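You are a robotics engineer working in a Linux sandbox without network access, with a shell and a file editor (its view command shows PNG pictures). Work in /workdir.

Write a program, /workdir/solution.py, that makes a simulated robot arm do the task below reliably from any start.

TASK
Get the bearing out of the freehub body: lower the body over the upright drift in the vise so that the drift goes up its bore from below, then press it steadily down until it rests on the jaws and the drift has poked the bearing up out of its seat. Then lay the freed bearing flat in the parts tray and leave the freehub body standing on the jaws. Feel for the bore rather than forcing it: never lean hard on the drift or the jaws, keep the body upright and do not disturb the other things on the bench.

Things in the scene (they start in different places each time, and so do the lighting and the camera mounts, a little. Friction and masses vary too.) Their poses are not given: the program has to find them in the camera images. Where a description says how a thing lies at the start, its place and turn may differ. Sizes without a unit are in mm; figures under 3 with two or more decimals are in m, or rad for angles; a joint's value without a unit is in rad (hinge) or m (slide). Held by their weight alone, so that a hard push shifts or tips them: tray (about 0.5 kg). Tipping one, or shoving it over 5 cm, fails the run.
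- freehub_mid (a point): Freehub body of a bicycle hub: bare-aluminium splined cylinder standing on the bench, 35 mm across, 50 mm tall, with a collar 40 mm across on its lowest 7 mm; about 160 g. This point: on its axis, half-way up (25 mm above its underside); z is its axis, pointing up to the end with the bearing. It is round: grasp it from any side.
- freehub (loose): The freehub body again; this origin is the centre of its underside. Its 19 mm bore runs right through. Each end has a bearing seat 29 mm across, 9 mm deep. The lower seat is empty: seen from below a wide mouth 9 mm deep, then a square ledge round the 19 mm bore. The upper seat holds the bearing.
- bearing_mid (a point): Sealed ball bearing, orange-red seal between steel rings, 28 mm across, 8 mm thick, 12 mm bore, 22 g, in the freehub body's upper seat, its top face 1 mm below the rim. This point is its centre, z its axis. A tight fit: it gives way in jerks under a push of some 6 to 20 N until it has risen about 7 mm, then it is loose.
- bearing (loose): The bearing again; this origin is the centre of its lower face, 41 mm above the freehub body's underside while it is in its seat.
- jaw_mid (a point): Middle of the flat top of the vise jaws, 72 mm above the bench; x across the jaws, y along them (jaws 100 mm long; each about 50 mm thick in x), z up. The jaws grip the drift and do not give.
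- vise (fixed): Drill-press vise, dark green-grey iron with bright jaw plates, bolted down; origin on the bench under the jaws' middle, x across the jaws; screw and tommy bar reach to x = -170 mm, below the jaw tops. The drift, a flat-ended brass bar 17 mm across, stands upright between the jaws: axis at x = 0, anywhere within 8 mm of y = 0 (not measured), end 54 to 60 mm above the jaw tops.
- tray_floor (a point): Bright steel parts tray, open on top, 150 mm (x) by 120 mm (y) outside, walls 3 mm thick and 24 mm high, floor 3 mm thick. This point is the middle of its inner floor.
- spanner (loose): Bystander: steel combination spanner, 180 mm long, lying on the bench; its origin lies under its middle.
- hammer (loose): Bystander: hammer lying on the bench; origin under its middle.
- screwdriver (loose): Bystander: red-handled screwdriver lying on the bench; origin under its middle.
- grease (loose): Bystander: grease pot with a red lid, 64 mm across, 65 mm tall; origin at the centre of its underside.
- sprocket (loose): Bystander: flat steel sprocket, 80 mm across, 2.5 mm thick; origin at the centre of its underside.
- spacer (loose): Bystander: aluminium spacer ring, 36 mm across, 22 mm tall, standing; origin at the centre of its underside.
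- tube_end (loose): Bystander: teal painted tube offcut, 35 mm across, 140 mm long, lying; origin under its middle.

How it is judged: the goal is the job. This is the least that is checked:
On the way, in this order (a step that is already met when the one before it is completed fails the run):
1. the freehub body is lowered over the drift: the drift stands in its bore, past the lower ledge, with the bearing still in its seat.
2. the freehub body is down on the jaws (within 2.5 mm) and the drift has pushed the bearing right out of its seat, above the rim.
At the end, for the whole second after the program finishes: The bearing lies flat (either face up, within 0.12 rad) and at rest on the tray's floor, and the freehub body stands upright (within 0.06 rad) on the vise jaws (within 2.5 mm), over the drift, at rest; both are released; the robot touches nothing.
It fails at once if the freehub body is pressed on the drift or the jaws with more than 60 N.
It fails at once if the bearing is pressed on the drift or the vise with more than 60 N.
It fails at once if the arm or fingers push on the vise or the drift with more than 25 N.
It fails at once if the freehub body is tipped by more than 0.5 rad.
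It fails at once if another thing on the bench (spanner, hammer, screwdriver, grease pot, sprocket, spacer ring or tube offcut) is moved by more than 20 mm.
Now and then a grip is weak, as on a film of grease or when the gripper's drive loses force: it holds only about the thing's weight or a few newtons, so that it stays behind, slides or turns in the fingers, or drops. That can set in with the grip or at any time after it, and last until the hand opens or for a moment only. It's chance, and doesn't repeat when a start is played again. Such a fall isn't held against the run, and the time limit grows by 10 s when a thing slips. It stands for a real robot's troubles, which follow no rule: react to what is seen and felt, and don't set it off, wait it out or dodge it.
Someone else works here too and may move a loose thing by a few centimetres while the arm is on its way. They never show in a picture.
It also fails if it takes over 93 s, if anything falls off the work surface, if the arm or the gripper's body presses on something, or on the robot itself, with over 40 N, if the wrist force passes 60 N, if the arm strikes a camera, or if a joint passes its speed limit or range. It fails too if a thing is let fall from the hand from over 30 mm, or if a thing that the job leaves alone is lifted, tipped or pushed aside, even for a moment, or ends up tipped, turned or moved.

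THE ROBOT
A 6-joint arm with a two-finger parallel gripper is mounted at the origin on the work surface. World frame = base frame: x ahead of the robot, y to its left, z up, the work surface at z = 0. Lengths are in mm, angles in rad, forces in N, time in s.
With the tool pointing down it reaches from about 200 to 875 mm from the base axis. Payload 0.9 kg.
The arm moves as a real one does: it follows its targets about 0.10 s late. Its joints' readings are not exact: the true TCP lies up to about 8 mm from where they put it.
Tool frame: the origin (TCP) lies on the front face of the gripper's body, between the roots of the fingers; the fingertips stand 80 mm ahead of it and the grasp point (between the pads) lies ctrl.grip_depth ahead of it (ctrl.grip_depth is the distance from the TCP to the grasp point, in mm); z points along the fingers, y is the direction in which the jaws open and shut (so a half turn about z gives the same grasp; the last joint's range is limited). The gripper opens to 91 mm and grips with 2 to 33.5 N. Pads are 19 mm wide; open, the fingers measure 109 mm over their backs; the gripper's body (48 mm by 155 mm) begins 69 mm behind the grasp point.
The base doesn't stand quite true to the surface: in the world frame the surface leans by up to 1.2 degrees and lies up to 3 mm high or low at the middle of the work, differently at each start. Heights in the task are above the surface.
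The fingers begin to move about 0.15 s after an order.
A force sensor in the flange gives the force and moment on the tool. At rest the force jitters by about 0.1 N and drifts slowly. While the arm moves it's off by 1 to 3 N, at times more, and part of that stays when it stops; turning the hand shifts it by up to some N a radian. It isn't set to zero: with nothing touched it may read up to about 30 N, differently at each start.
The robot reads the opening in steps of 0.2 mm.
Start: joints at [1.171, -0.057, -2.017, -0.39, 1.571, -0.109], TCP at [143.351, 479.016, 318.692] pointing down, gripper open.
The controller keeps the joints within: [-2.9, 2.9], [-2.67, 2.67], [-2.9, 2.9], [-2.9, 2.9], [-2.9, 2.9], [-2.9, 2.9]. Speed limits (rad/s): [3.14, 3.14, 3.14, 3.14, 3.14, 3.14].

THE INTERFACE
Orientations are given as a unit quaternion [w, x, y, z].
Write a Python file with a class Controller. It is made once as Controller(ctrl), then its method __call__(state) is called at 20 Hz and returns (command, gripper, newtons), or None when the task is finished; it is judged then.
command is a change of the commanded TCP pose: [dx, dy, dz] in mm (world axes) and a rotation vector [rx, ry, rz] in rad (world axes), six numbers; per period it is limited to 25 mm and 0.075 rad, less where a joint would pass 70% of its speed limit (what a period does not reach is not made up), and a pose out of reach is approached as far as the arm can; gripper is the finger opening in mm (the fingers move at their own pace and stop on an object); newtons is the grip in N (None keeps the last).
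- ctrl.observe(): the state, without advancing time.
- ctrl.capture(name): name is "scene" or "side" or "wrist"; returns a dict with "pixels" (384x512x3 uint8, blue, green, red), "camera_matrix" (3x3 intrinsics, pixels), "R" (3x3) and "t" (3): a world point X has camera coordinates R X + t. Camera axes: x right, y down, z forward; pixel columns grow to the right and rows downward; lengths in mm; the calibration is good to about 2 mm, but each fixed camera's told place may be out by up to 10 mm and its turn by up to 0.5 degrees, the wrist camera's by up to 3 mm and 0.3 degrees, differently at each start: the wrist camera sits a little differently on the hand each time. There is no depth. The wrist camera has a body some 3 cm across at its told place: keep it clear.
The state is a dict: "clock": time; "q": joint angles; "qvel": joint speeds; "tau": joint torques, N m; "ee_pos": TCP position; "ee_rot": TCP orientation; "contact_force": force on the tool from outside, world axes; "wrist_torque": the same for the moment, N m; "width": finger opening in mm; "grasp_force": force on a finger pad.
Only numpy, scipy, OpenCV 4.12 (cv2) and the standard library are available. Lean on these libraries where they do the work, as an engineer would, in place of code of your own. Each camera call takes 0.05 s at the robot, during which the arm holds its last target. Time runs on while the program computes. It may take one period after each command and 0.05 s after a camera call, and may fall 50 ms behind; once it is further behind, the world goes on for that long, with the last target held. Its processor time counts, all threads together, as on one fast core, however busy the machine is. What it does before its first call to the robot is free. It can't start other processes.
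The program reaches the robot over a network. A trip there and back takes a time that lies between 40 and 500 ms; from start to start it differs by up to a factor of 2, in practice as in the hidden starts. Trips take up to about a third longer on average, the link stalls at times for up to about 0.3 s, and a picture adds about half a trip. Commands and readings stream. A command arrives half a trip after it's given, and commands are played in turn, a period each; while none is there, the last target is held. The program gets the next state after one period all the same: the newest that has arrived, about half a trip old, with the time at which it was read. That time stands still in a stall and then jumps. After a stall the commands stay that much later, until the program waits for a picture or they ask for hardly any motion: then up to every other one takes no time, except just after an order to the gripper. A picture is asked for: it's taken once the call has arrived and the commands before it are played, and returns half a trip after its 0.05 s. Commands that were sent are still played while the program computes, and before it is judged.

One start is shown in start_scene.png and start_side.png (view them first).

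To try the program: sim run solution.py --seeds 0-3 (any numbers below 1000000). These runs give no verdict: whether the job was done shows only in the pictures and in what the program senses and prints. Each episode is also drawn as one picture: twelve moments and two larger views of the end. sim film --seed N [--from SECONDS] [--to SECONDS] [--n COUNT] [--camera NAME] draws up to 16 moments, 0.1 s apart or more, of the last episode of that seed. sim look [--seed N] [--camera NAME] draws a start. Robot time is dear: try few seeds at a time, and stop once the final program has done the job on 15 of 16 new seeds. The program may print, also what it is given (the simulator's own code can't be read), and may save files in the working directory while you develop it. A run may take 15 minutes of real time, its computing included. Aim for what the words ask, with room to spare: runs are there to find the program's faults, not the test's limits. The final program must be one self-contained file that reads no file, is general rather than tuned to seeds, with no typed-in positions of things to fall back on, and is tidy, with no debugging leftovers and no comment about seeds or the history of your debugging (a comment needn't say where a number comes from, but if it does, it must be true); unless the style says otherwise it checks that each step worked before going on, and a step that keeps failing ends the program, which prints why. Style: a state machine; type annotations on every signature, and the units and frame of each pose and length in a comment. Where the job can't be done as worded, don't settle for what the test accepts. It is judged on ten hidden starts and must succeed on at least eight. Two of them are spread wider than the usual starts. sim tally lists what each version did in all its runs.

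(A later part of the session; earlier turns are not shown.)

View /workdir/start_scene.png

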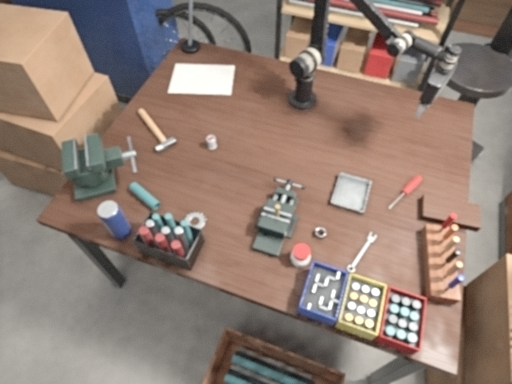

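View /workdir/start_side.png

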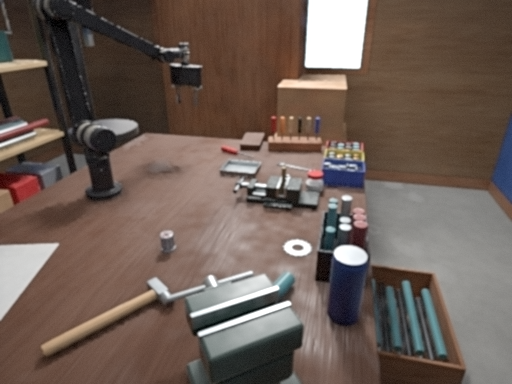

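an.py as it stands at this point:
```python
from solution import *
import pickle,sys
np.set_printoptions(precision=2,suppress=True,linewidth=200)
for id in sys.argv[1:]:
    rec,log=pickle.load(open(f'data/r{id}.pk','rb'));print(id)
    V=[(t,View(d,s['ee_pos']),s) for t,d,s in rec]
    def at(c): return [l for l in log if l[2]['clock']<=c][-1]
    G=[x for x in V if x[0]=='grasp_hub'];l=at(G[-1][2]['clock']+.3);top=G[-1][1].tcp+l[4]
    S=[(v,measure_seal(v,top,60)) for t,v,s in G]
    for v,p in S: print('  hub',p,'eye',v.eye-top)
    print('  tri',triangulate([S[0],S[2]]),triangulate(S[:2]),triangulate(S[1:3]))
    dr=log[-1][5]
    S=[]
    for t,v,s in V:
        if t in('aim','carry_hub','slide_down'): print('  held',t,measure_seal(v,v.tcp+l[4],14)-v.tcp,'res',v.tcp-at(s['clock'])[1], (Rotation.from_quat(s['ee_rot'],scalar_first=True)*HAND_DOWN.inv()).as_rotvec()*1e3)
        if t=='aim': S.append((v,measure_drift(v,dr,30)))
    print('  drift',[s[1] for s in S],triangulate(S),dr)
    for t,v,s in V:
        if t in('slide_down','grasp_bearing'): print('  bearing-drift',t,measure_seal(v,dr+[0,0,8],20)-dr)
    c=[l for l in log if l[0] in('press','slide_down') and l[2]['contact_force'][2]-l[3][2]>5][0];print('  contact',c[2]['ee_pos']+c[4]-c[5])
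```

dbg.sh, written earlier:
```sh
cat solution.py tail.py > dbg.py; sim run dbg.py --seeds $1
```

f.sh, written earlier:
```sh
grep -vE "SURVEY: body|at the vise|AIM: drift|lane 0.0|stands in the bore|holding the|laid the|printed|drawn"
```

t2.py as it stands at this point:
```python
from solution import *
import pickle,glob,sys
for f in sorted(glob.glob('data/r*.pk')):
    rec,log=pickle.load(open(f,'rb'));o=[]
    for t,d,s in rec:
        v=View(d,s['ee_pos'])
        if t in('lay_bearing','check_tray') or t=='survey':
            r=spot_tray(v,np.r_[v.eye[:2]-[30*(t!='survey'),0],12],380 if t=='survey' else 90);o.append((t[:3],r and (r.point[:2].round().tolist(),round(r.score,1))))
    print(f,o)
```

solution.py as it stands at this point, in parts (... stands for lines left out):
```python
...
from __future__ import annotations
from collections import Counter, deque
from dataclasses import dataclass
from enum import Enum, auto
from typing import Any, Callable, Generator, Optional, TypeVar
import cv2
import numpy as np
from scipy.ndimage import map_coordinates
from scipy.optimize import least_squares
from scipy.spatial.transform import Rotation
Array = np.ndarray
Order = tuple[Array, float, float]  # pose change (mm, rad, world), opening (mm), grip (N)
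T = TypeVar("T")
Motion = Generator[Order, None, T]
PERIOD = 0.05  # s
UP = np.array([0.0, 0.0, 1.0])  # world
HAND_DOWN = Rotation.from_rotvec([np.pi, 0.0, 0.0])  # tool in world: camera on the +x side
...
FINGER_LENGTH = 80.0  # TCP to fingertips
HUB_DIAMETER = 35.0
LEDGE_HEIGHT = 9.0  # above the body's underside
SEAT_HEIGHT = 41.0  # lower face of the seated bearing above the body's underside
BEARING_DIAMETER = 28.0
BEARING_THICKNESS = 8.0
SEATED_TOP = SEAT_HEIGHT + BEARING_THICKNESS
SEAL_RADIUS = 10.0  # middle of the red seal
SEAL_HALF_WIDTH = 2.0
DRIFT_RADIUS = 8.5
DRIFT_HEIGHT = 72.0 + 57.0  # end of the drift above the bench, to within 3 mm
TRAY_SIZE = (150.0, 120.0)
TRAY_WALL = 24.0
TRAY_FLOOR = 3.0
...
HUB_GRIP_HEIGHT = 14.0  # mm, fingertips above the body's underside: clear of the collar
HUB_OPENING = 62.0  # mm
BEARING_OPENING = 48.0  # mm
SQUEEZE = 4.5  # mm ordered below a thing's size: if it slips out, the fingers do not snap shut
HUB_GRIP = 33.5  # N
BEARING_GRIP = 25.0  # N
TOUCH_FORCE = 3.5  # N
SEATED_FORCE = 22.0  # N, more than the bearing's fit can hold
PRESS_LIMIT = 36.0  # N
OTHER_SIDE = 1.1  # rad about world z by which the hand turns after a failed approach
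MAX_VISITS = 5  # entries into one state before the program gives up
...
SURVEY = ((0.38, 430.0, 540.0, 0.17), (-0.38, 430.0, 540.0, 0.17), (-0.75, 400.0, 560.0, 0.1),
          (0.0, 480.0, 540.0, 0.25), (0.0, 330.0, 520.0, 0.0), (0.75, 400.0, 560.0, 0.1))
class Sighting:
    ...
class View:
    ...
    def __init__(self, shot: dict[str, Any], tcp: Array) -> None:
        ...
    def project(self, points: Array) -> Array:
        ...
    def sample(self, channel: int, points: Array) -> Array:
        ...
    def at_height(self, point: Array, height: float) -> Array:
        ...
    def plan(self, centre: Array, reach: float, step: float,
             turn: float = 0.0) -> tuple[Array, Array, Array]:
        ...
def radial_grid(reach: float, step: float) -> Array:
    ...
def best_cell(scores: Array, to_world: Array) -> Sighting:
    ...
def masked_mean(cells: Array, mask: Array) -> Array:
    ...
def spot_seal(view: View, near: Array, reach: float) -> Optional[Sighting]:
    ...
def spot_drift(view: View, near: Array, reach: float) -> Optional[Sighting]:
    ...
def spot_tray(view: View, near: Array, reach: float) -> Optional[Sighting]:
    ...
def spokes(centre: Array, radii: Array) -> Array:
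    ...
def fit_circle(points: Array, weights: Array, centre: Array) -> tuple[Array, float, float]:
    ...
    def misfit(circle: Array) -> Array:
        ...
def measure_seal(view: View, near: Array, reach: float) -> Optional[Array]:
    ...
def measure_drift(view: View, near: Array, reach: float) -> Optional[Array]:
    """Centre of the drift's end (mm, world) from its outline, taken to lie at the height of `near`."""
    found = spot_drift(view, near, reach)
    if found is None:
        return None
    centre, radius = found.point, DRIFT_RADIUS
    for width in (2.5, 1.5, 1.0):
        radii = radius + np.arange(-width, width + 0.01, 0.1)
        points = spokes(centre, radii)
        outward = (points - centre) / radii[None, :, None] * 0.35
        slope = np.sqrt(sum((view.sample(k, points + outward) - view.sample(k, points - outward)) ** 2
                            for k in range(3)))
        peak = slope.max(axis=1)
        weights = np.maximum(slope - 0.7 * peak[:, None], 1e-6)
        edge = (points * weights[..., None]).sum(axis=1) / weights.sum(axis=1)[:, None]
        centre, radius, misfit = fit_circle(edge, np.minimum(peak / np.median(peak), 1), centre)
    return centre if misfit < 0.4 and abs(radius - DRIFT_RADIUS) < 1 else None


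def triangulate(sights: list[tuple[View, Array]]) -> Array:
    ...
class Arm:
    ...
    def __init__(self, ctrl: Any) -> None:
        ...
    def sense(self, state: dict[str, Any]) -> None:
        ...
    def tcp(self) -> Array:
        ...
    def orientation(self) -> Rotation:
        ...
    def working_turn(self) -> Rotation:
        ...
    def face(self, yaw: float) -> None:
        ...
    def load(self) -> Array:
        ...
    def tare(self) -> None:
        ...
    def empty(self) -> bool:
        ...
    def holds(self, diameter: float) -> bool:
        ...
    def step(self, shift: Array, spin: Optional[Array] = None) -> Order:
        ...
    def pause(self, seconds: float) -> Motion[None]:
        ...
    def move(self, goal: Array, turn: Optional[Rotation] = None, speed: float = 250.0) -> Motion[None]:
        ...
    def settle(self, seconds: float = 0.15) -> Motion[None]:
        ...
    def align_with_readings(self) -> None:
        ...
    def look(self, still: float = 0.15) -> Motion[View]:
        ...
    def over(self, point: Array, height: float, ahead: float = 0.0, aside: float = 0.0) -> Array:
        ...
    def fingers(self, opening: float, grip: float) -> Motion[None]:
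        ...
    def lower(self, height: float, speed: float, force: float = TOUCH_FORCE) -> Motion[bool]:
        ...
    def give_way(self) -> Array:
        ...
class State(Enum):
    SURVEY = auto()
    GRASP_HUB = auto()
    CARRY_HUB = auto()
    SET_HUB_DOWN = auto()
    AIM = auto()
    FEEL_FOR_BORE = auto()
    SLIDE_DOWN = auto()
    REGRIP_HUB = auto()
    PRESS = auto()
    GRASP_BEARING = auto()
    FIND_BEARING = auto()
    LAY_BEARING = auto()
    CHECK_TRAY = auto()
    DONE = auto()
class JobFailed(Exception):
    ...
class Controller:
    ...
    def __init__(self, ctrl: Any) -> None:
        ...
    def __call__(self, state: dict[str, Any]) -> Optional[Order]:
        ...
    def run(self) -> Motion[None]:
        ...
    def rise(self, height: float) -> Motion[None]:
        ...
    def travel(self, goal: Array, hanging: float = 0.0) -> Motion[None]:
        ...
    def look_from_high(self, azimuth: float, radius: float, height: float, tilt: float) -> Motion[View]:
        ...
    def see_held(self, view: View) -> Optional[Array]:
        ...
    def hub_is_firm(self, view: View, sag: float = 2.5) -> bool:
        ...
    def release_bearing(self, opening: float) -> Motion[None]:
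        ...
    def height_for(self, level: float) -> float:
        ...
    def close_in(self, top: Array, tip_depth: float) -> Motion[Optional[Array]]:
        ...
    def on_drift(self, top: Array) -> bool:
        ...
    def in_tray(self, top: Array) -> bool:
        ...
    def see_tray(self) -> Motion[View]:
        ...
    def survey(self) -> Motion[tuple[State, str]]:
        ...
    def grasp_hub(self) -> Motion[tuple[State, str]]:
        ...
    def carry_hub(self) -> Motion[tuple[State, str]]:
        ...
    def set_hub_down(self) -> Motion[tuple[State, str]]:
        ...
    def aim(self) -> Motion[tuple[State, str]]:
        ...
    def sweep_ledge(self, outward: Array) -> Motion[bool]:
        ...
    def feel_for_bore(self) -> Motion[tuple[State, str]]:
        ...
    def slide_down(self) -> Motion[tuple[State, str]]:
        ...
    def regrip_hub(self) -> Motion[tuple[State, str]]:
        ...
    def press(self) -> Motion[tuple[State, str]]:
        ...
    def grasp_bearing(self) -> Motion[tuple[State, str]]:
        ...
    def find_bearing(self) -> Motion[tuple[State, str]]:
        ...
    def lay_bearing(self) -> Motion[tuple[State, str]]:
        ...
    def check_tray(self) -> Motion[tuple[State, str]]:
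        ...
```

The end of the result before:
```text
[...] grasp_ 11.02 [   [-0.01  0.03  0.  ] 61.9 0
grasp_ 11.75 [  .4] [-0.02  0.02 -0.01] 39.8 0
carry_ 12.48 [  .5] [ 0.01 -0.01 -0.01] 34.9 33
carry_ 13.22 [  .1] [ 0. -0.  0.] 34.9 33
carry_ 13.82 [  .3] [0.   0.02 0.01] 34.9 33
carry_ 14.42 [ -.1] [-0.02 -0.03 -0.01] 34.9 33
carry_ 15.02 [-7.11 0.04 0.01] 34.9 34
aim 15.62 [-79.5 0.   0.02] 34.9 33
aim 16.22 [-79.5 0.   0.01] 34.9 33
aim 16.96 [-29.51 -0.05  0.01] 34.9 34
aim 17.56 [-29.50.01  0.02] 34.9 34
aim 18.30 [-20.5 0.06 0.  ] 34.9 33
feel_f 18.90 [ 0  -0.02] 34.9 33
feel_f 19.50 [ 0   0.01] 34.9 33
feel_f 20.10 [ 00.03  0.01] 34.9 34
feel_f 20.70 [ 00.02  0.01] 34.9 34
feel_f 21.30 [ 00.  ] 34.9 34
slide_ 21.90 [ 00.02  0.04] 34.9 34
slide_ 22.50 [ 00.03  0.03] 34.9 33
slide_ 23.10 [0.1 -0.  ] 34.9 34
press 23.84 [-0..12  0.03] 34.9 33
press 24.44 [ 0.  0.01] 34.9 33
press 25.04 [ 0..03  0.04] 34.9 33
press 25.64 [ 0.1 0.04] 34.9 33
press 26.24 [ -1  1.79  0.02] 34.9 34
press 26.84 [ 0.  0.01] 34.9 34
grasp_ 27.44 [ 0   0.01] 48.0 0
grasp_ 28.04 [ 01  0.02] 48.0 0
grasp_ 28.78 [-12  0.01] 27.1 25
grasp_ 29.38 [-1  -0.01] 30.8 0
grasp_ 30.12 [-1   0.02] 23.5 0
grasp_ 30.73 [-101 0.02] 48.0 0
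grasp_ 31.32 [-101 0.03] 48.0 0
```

```bash
cd /workdir; awk 'length>115' solution.py; for n in $(grep -oE "^[A-Z_]+ =" solution.py | tr -d ' ='); do c=$(grep -cw $n solution.py); [ $c -lt 2 ] && echo unused $n; done; sim run solution.py --seeds 200-207 | tee o4.txt | sh f.sh
```

```text
        return State.DONE, f"the bearing lies flat, {np.linalg.norm(top[:2] - self.tray[:2]):.0f} mm from the middle"
seed 200: ran (45.88 s, 0.3 s of it while the program computed)
  peaks (forces smoothed over 0.04 s; joint_speed as a share of its limit): {'wrist_N': 22.14, 'joint_speed': 0.32}
     17.5 s AIM: cannot make out the drift's end
     24.3 s FEEL_FOR_BORE: felt the bore [-2.8 -0.2] mm off
     32.6 s PRESS: body stopped after 18.2 mm, greatest force 22 N
     44.5 s CHECK_TRAY: the bearing lies flat, 2 mm from the middle
seed 201: ran (41.69 s, 0.31 s of it while the program computed)
  peaks (forces smoothed over 0.04 s; joint_speed as a share of its limit): {'wrist_N': 21.05, 'joint_speed': 0.32}
     27.9 s PRESS: body stopped after 15.5 mm, greatest force 22 N
     40.4 s CHECK_TRAY: the bearing lies flat, 2 mm from the middle
seed 202: ran (41.26 s, 0.3 s of it while the program computed)
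  peaks (forces smoothed over 0.04 s; joint_speed as a share of its limit): {'wrist_N': 21.92, 'joint_speed': 0.32}
     28.6 s PRESS: body stopped after 17.2 mm, greatest force 22 N
     39.9 s CHECK_TRAY: the bearing lies flat, 1 mm from the middle
seed 203: ran (39.87 s, 0.31 s of it while the program computed)
  peaks (forces smoothed over 0.04 s; joint_speed as a share of its limit): {'wrist_N': 20.91, 'joint_speed': 0.32}; upsets: ['tray was moved 23 mm at 32.5 s']
     27.7 s PRESS: body stopped after 18.8 mm, greatest force 22 N
     38.5 s CHECK_TRAY: the bearing lies flat, 23 mm from the middle
seed 204: ran (43.17 s, 0.29 s of it while the program computed)
  peaks (forces smoothed over 0.04 s; joint_speed as a share of its limit): {'wrist_N': 22.18, 'joint_speed': 0.32}
     28.3 s PRESS: body stopped after 15.5 mm, greatest force 22 N
     30.7 s GRASP_BEARING: no firm grip on the bearing
     41.9 s CHECK_TRAY: the bearing lies flat, 1 mm from the middle
seed 205: ran (42.56 s, 0.31 s of it while the program computed)
  peaks (forces smoothed over 0.04 s; joint_speed as a share of its limit): {'wrist_N': 20.36, 'joint_speed': 0.32}; upsets: ['tray was moved 21 mm at 32.9 s']
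     29.0 s PRESS: body stopped after 15.0 mm, greatest force 22 N
     41.2 s CHECK_TRAY: the bearing lies flat, 1 mm from the middle
seed 206: ran (40.86 s, 0.3 s of it while the program computed)
  peaks (forces smoothed over 0.04 s; joint_speed as a share of its limit): {'wrist_N': 20.95, 'joint_speed': 0.32}; upsets: ['tray was moved 22 mm at 33.0 s']
     21.2 s FEEL_FOR_BORE: felt the bore [-2.7  0.2] mm off
     28.1 s PRESS: body stopped after 14.4 mm, greatest force 22 N
     39.5 s CHECK_TRAY: the bearing lies flat, 24 mm from the middle
seed 207: ran (41.9 s, 0.32 s of it while the program computed)
  peaks (forces smoothed over 0.04 s; joint_speed as a share of its limit): {'wrist_N': 20.58, 'joint_speed': 0.32}; upsets: ['tray was moved 16 mm at 32.5 s']
     28.5 s PRESS: body stopped after 16.4 mm, greatest force 22 N
     40.6 s CHECK_TRAY: the bearing lies flat, 1 mm from the middle
8 run
```

```bash
cd /workdir; sh dbg.sh 200 | tee o5.txt | grep -E "id|AIM|FEEL"; ID=$(grep -E "^ +id" o5.txt | awk '{print $2}'); sed 's/^    return centre if misfit < 0.4/    print("   ",round(found.score,1),round(misfit,2),round(radius,2),end=" |")\n&/' solution.py > s2.py; cat > t4.py <<E
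from s2 import *
import pickle,glob
ims=[]
for f in sorted(glob.glob('data/r*.pk')):
    rec,log=pickle.load(open(f,'rb'));dr=log[-1][5];print(f,end='')
    for t,d,s in rec:
        if t=='aim':
            v=View(d,s['ee_pos']);r=measure_drift(v,dr+[2,1,-3],35);print('None' if r is None else '',end='')
            if '$ID' in f:
                u,w=v.project(dr).astype(int);ims.append(cv2.resize(d['pixels'][w-45:w+45,u-45:u+45],None,fx=5,fy=5,interpolation=2))
    print()
cv2.imwrite('m.png',np.hstack(ims))
E
python3 t4.py; python3 an.py $ID
```

View /workdir/m.png

```text
    id 44352
     17.9 s AIM: drift's end at [610.   92.5 135.2]
     20.8 s FEEL_FOR_BORE: felt the bore [-2.9 -0.6] mm off
     39.2 s LAY_BEARING: laid the bearing down
     41.2 s CHECK_TRAY: the bearing lies flat, 2 mm from the middle
data/r41966.pk    17.6 0.12 8.49 |    16.9 0.14 8.28 |
data/r41996.pk    23.8 0.15 8.69 |    18.9 0.14 8.34 |
data/r42248.pk    16.9 0.11 8.51 |    13.5 0.14 8.36 |
data/r42250.pk    20.9 0.16 8.59 |    16.2 0.15 8.37 |
data/r42253.pk    18.4 0.1 8.62 |    15.2 0.17 8.29 |
data/r42262.pk    20.8 0.11 8.52 |    19.0 0.15 8.28 |
data/r42268.pk    19.1 0.08 8.61 |    15.7 0.19 8.1 |
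data/r42288.pk    25.2 0.24 8.57 |    21.4 0.1 8.36 |
data/r42609.pk    19.1 0.15 8.56 |    17.0 0.16 8.33 |
data/r42861.pk    20.2 0.12 8.55 |    18.8 0.13 8.33 |
data/r42961.pk    22.3 0.13 8.68 |    18.7 0.16 8.42 |
data/r43070.pk    22.0 0.17 8.59 |    18.8 0.14 8.32 |
data/r44045.pk    20.7 0.12 8.61 |    17.4 0.16 8.5 |
data/r44053.pk    20.7 0.12 8.61 |    19.7 0.14 8.36 |
data/r44319.pk    20.1 0.14 8.65 |    19.5 0.23 8.64 |
data/r44328.pk    22.1 0.16 8.56 |    19.2 0.18 8.43 |
data/r44340.pk    16.4 0.11 8.63 |    13.7 0.14 8.21 |
data/r44351.pk    23.6 0.11 8.62 |    17.4 0.12 8.38 |
data/r44352.pk    17.3 0.16 8.58 |    12.3 0.26 7.87 |
44352
  hub [ 469.21 -223.31   51.72] eye [ -1.11  -0.01 218.49]
  hub [ 468.71 -223.71   51.34] eye [ 79.63   1.95 170.94]
  hub [ 468.99 -223.84   52.04] eye [ 79.7    1.87 114.59]
  hub [ 469.03 -223.65   52.16] eye [ 79.66   1.78 114.56]
  tri [ 469.21 -223.57   52.37] [ 469.21 -223.5    52.42] [ 469.14 -223.77   52.25]
  held carry_hub [ -0.2    0.25 -45.52] res [-0.25  0.33 -0.49] [1.32 0.76 0.4 ]
  held aim [ -0.39  -0.04 -45.88] res [-0.   -0.23 -0.03] [-2.38  0.19  0.16]
  held aim [ -0.38   0.06 -45.93] res [-0.03  0.   -0.01] [-0.28  0.27  0.07]
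  held slide_down [ -0.47   0.08 -46.1 ] res [0.41 0.1  0.91] [ 0.35 -1.97  0.04]
  drift [array([609.99,  92.39, 135.24]), array([609.67,  92.08, 135.24])] [609.96  92.24 136.23] [609.99  92.51 135.24]
  bearing-drift slide_down [-1.05 -0.09  7.05]
  bearing-drift grasp_bearing [-2.16 -0.21  7.24]
  bearing-drift grasp_bearing [-2.16 -0.7  19.93]
  contact [-0.51 -0.05  7.34]
```

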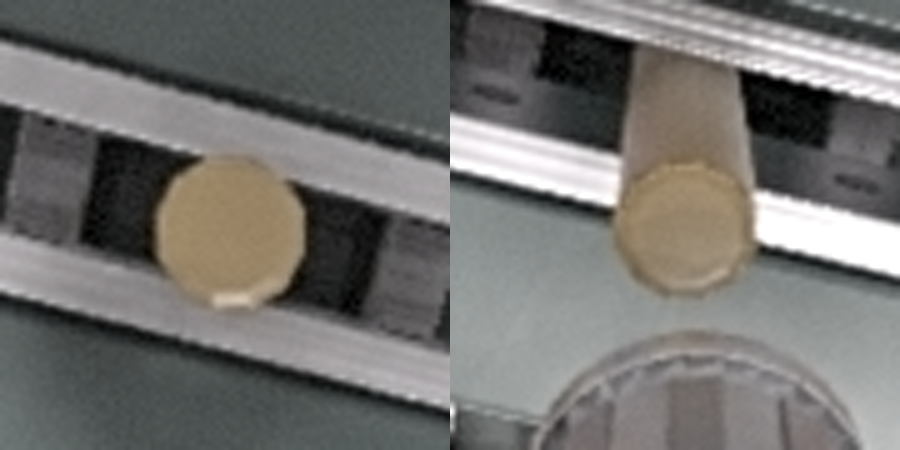

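```bash
cd /workdir; sim run solution.py --seeds 208-215 | tee o6.txt | sh f.sh; python3 - <<'E'
import re,cv2,numpy as np
fs=re.findall(r'picture: (\S+)',open('o4.txt').read()+open('o6.txt').read())
t=[]
for f in fs:
    i=cv2.imread(f)[675:]; t.append(cv2.putText(cv2.resize(i,(960,360),interpolation=3),f[-7:-4],(5,350),0,1,(0,255,255),2))
for k in (0,1): cv2.imwrite(f'e{k}.png',np.vstack([np.hstack(t[8*k+i:8*k+i+2]) for i in range(0,8,2)]))
E
sim tally solution.py | tail -20
```

View /workdir/e0.png

View /workdir/e1.png

```text
seed 208: ran (44.11 s, 0.29 s of it while the program computed)
  peaks (forces smoothed over 0.04 s; joint_speed as a share of its limit): {'wrist_N': 21.54, 'joint_speed': 0.32}
     29.8 s PRESS: body stopped after 18.6 mm, greatest force 22 N
     42.8 s CHECK_TRAY: the bearing lies flat, 2 mm from the middle
seed 209: ran (40.61 s, 0.3 s of it while the program computed)
  peaks (forces smoothed over 0.04 s; joint_speed as a share of its limit): {'wrist_N': 21.23, 'joint_speed': 0.32}
     27.0 s PRESS: body stopped after 17.8 mm, greatest force 22 N
     39.3 s CHECK_TRAY: the bearing lies flat, 1 mm from the middle
seed 210: ran (40.65 s, 0.32 s of it while the program computed)
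  peaks (forces smoothed over 0.04 s; joint_speed as a share of its limit): {'wrist_N': 22.26, 'joint_speed': 0.32}; upsets: ['tray was moved 23 mm at 30.7 s']
     27.2 s PRESS: body stopped after 17.9 mm, greatest force 22 N
     39.3 s CHECK_TRAY: the bearing lies flat, 4 mm from the middle
seed 211: ran (42.53 s, 0.3 s of it while the program computed)
  peaks (forces smoothed over 0.04 s; joint_speed as a share of its limit): {'wrist_N': 21.35, 'joint_speed': 0.32}; upsets: ['tray was moved 22 mm at 32.5 s']
     28.9 s PRESS: body stopped after 13.3 mm, greatest force 22 N
     41.2 s CHECK_TRAY: the bearing lies flat, 2 mm from the middle
seed 212: ran (39.84 s, 0.29 s of it while the program computed)
  peaks (forces smoothed over 0.04 s; joint_speed as a share of its limit): {'wrist_N': 22.09, 'joint_speed': 0.32}
     27.4 s PRESS: body stopped after 14.8 mm, greatest force 22 N
     38.5 s CHECK_TRAY: the bearing lies flat, 4 mm from the middle
seed 213: ran (43.83 s, 0.29 s of it while the program computed)
  peaks (forces smoothed over 0.04 s; joint_speed as a share of its limit): {'wrist_N': 20.15, 'joint_speed': 0.32}
     29.3 s PRESS: body stopped after 16.4 mm, greatest force 22 N
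     42.5 s CHECK_TRAY: the bearing lies flat, 1 mm from the middle
seed 214: ran (40.21 s, 0.29 s of it while the program computed)
  peaks (forces smoothed over 0.04 s; joint_speed as a share of its limit): {'wrist_N': 20.89, 'joint_speed': 0.32}; upsets: ['tray was moved 24 mm at 31.5 s']
     28.3 s PRESS: body stopped after 19.3 mm, greatest force 22 N
     38.9 s CHECK_TRAY: the bearing lies flat, 5 mm from the middle
seed 215: ran (41.72 s, 0.29 s of it while the program computed)
  peaks (forces smoothed over 0.04 s; joint_speed as a share of its limit): {'wrist_N': 20.6, 'joint_speed': 0.32}; upsets: ['tray was moved 25 mm at 32.2 s']
     28.3 s PRESS: body stopped after 14.7 mm, greatest force 22 N
     40.4 s CHECK_TRAY: the bearing lies flat, 5 mm from the middle
8 run
version 1, probe.py: 1 runs, on seeds 1; peak wrist force 1 N, highest fall 0 mm, largest shift of a thing to be left alone 0 mm
version 2, probe2.py: 6 runs, on seeds 1-6; peak wrist force 1 N, highest fall 0 mm, largest shift of a thing to be left alone 0 mm
version 3, probe3.py: 1 runs, on seeds 1; peak wrist force 15 N, highest fall 0 mm, largest shift of a thing to be left alone 0 mm
version 4, dbg.py: 3 runs, on seeds 1-3; peak wrist force 25 N, highest fall 0 mm, largest shift of a thing to be left alone 0 mm
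version 5, dbg.py: 6 runs, on seeds 3-8; peak wrist force 22 N, highest fall 1 mm, largest shift of a thing to be left alone 0 mm
version 6, dbg.py: 10 runs, on seeds 9-18; peak wrist force 36 N, highest fall 1 mm, largest shift of a thing to be left alone 0 mm
version 7, inj.py: 4 runs, on seeds 10-12,17; peak wrist force 37 N, highest fall 127 mm, largest shift of a thing to be left alone 0 mm
version 8, solution.py: 8 runs, on seeds 100-107; peak wrist force 22 N, highest fall 29 mm, largest shift of a thing to be left alone 0 mm
version 9, inj.py: 2 runs, on seeds 10,12; peak wrist force 23 N, highest fall 46 mm, largest shift of a thing to be left alone 0 mm
version 10, inj.py: 2 runs, on seeds 10,12; peak wrist force 23 N, highest fall 11 mm, largest shift of a thing to be left alone 0 mm
version 11, solution.py as it stands: 16 runs, on seeds 200-215; peak wrist force 22 N, highest fall 1 mm, largest shift of a thing to be left alone 0 mm
version 12, dbg.py: 1 runs, on seeds 200; peak wrist force 22 N, highest fall 0 mm, largest shift of a thing to be left alone 0 mm
```

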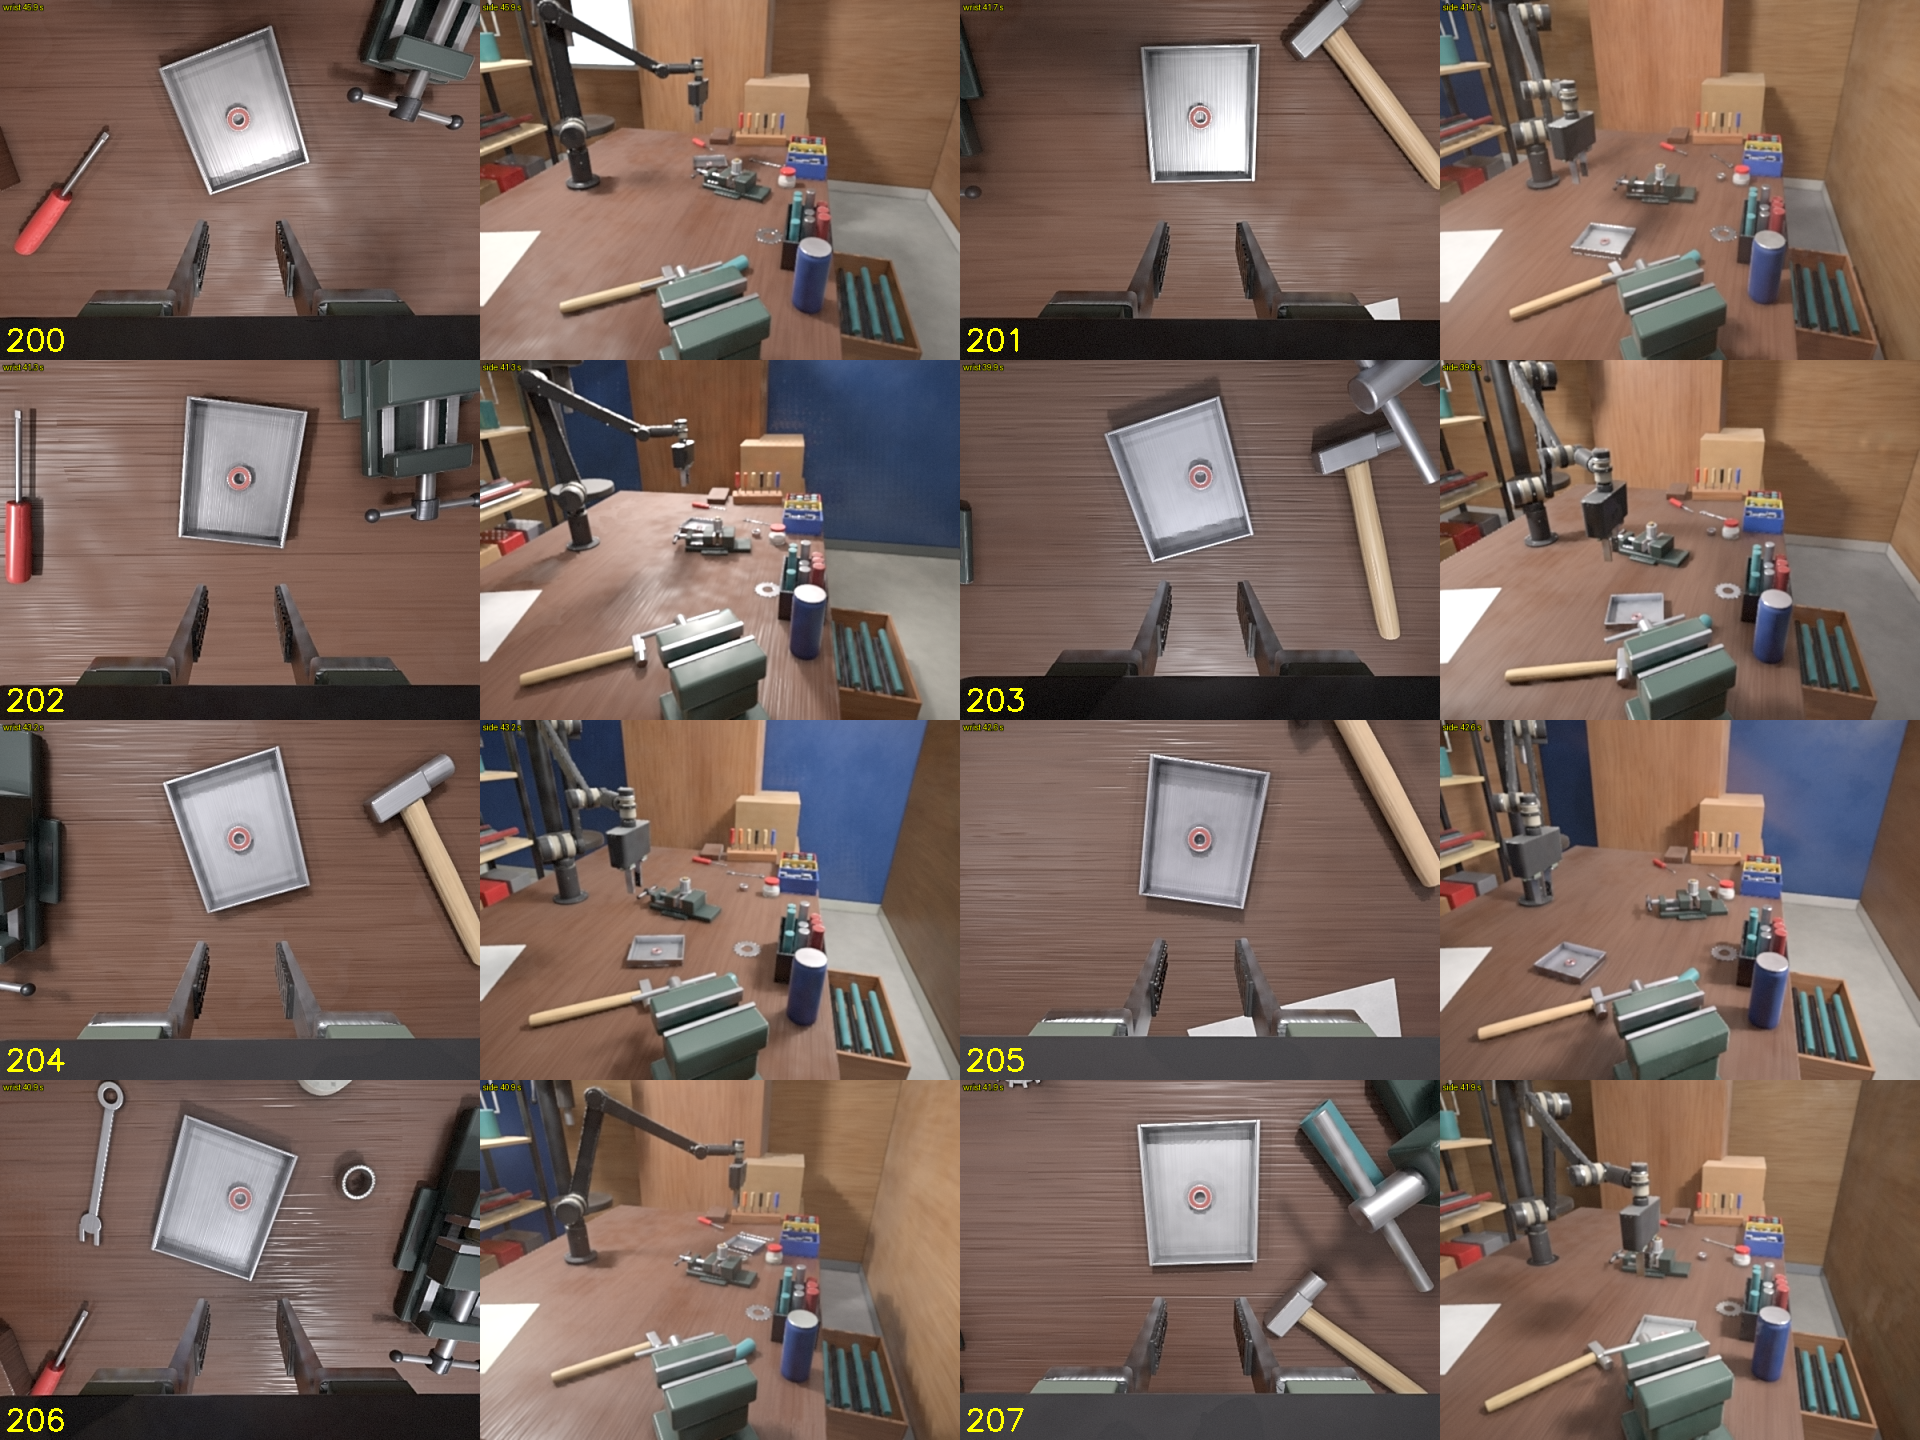

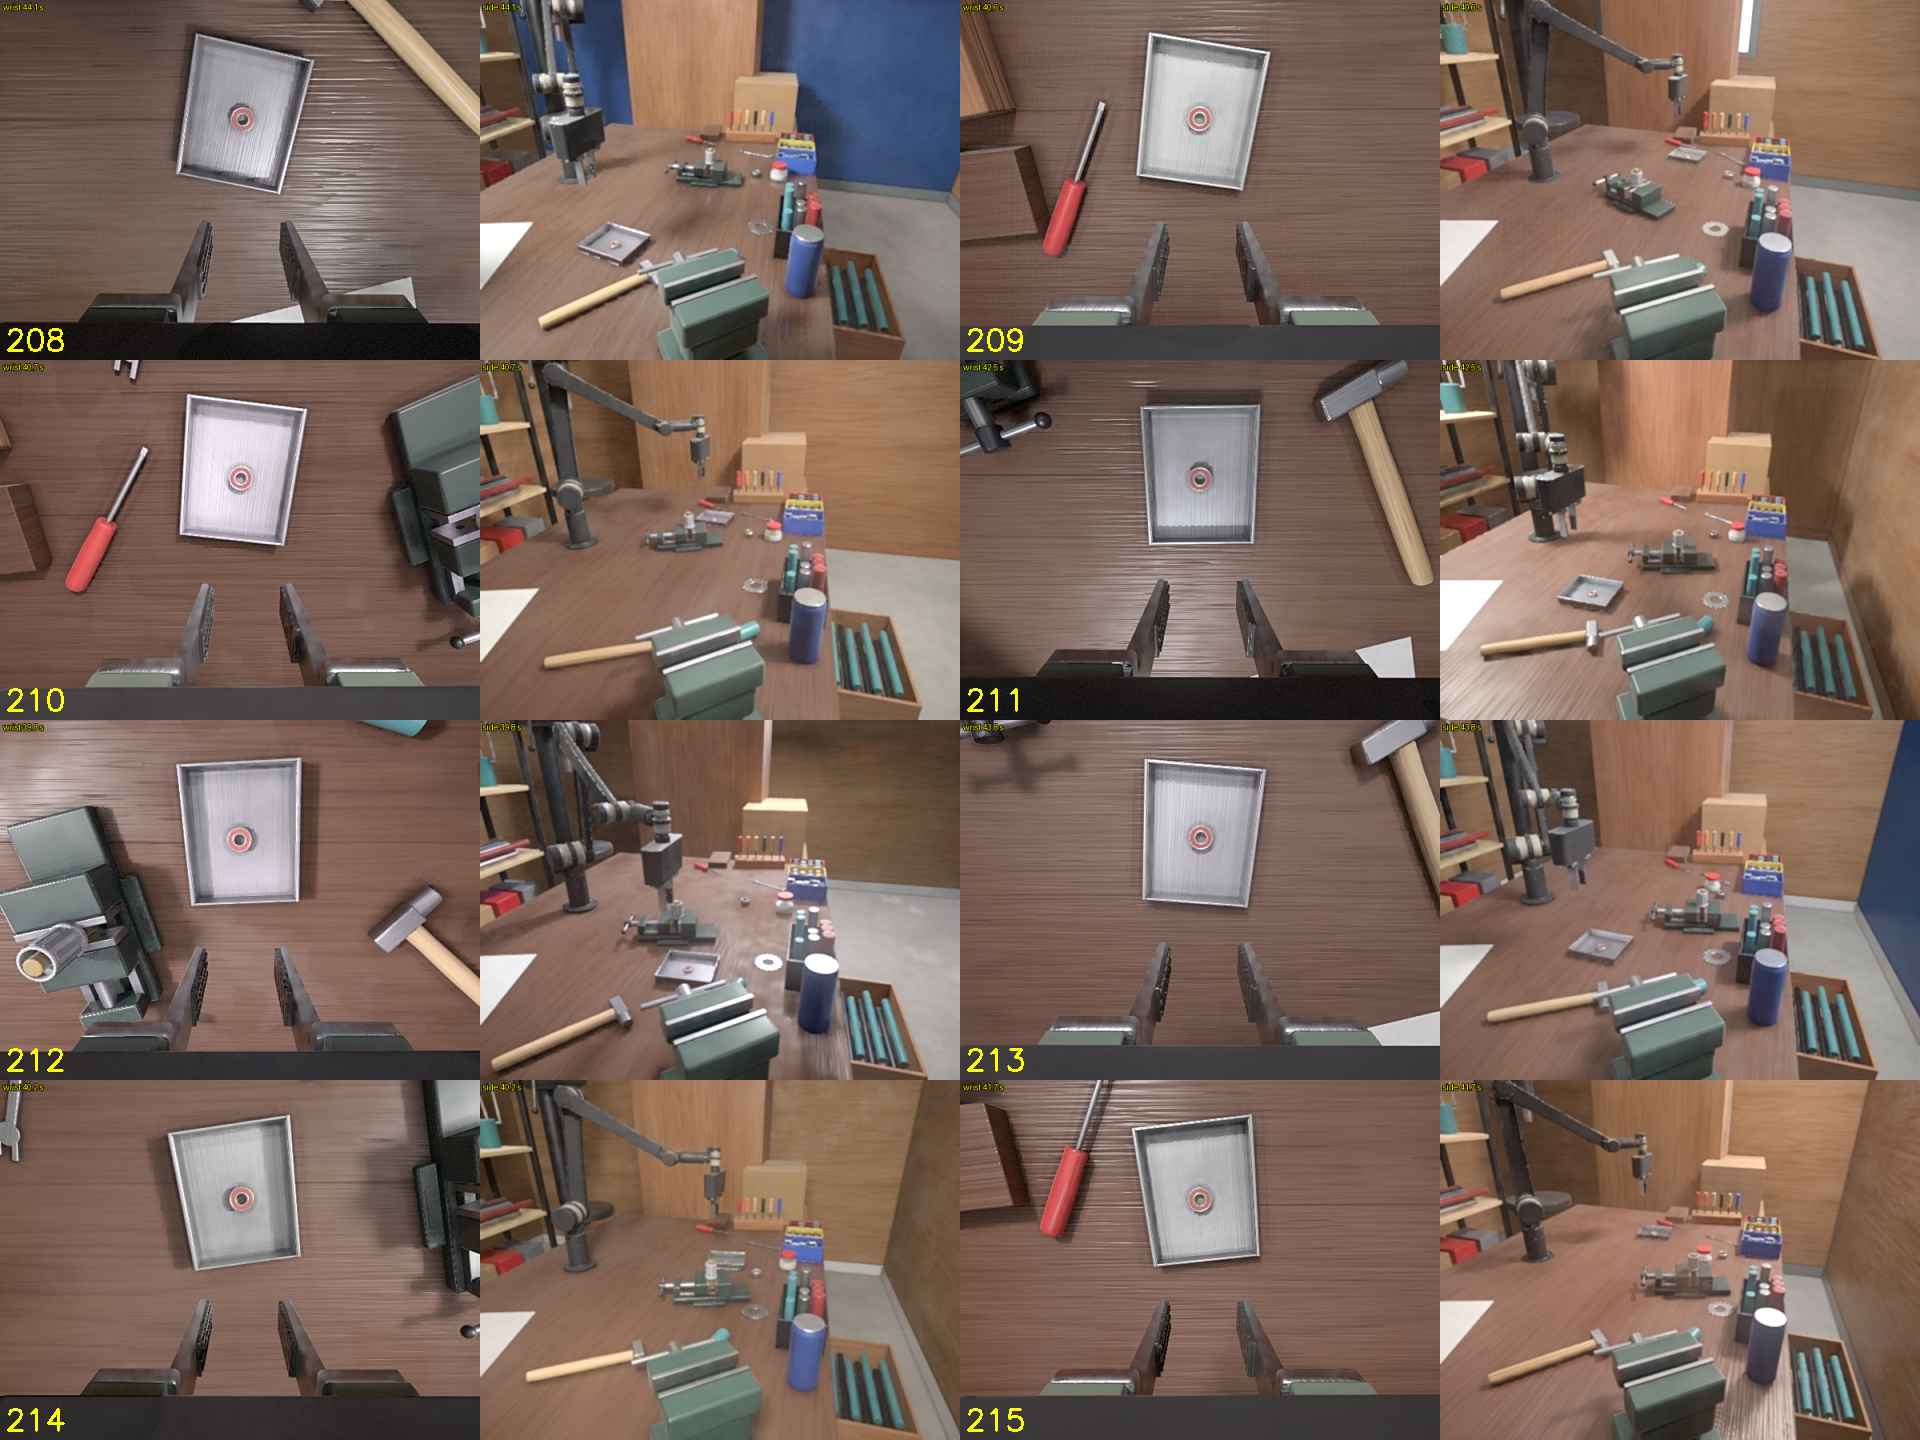

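```bash
cd /workdir; cat > t5.py <<'E'
from solution import *
import pickle
rec,log=pickle.load(open('data/r44352.pk','rb'))
class M:
    def __init__(s,d): s.st=dict(rec[-1][2]); s.d=d
    def observe(s): return dict(s.st)
    def capture(s,n): return s.d
blank=dict(rec[-1][1]); blank['pixels']=blank['pixels']*0+90
for d in (rec[-1][1],blank):
    m=M(d);c=Controller(m);c.drift=log[-1][5];c.tray=np.r_[m.st['ee_pos'][:2]+[50,0],12]
    g=c.find_bearing()
    try:
        while 1:
            o,w,f=next(g);m.st.update(clock=m.st['clock']+.05,ee_pos=m.st['ee_pos']+o[:3],width=w);c.arm.sense(m.observe())
    except (StopIteration,JobFailed) as e: print(repr(e))
E
python3 t5.py; mkdir -p dev; mv probe*.py t?.py an*.py z.py s2.py dbg.* inj.py tail.py fault.py ed.py show.py v1.py f.sh o?.txt m*.png e?.png data dev/; rm -rf __pycache__; ls; sim tally solution.py | grep stands
```

```text
StopIteration((<State.CHECK_TRAY: 13>, 'the bearing fell into the tray'))
JobFailed('cannot find the bearing lying flat anywhere')
dev
pics
solution.py
start_scene.png
start_side.png
version 11, solution.py as it stands: 16 runs, on seeds 200-215; peak wrist force 22 N, highest fall 1 mm, largest shift of a thing to be left alone 0 mm
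```

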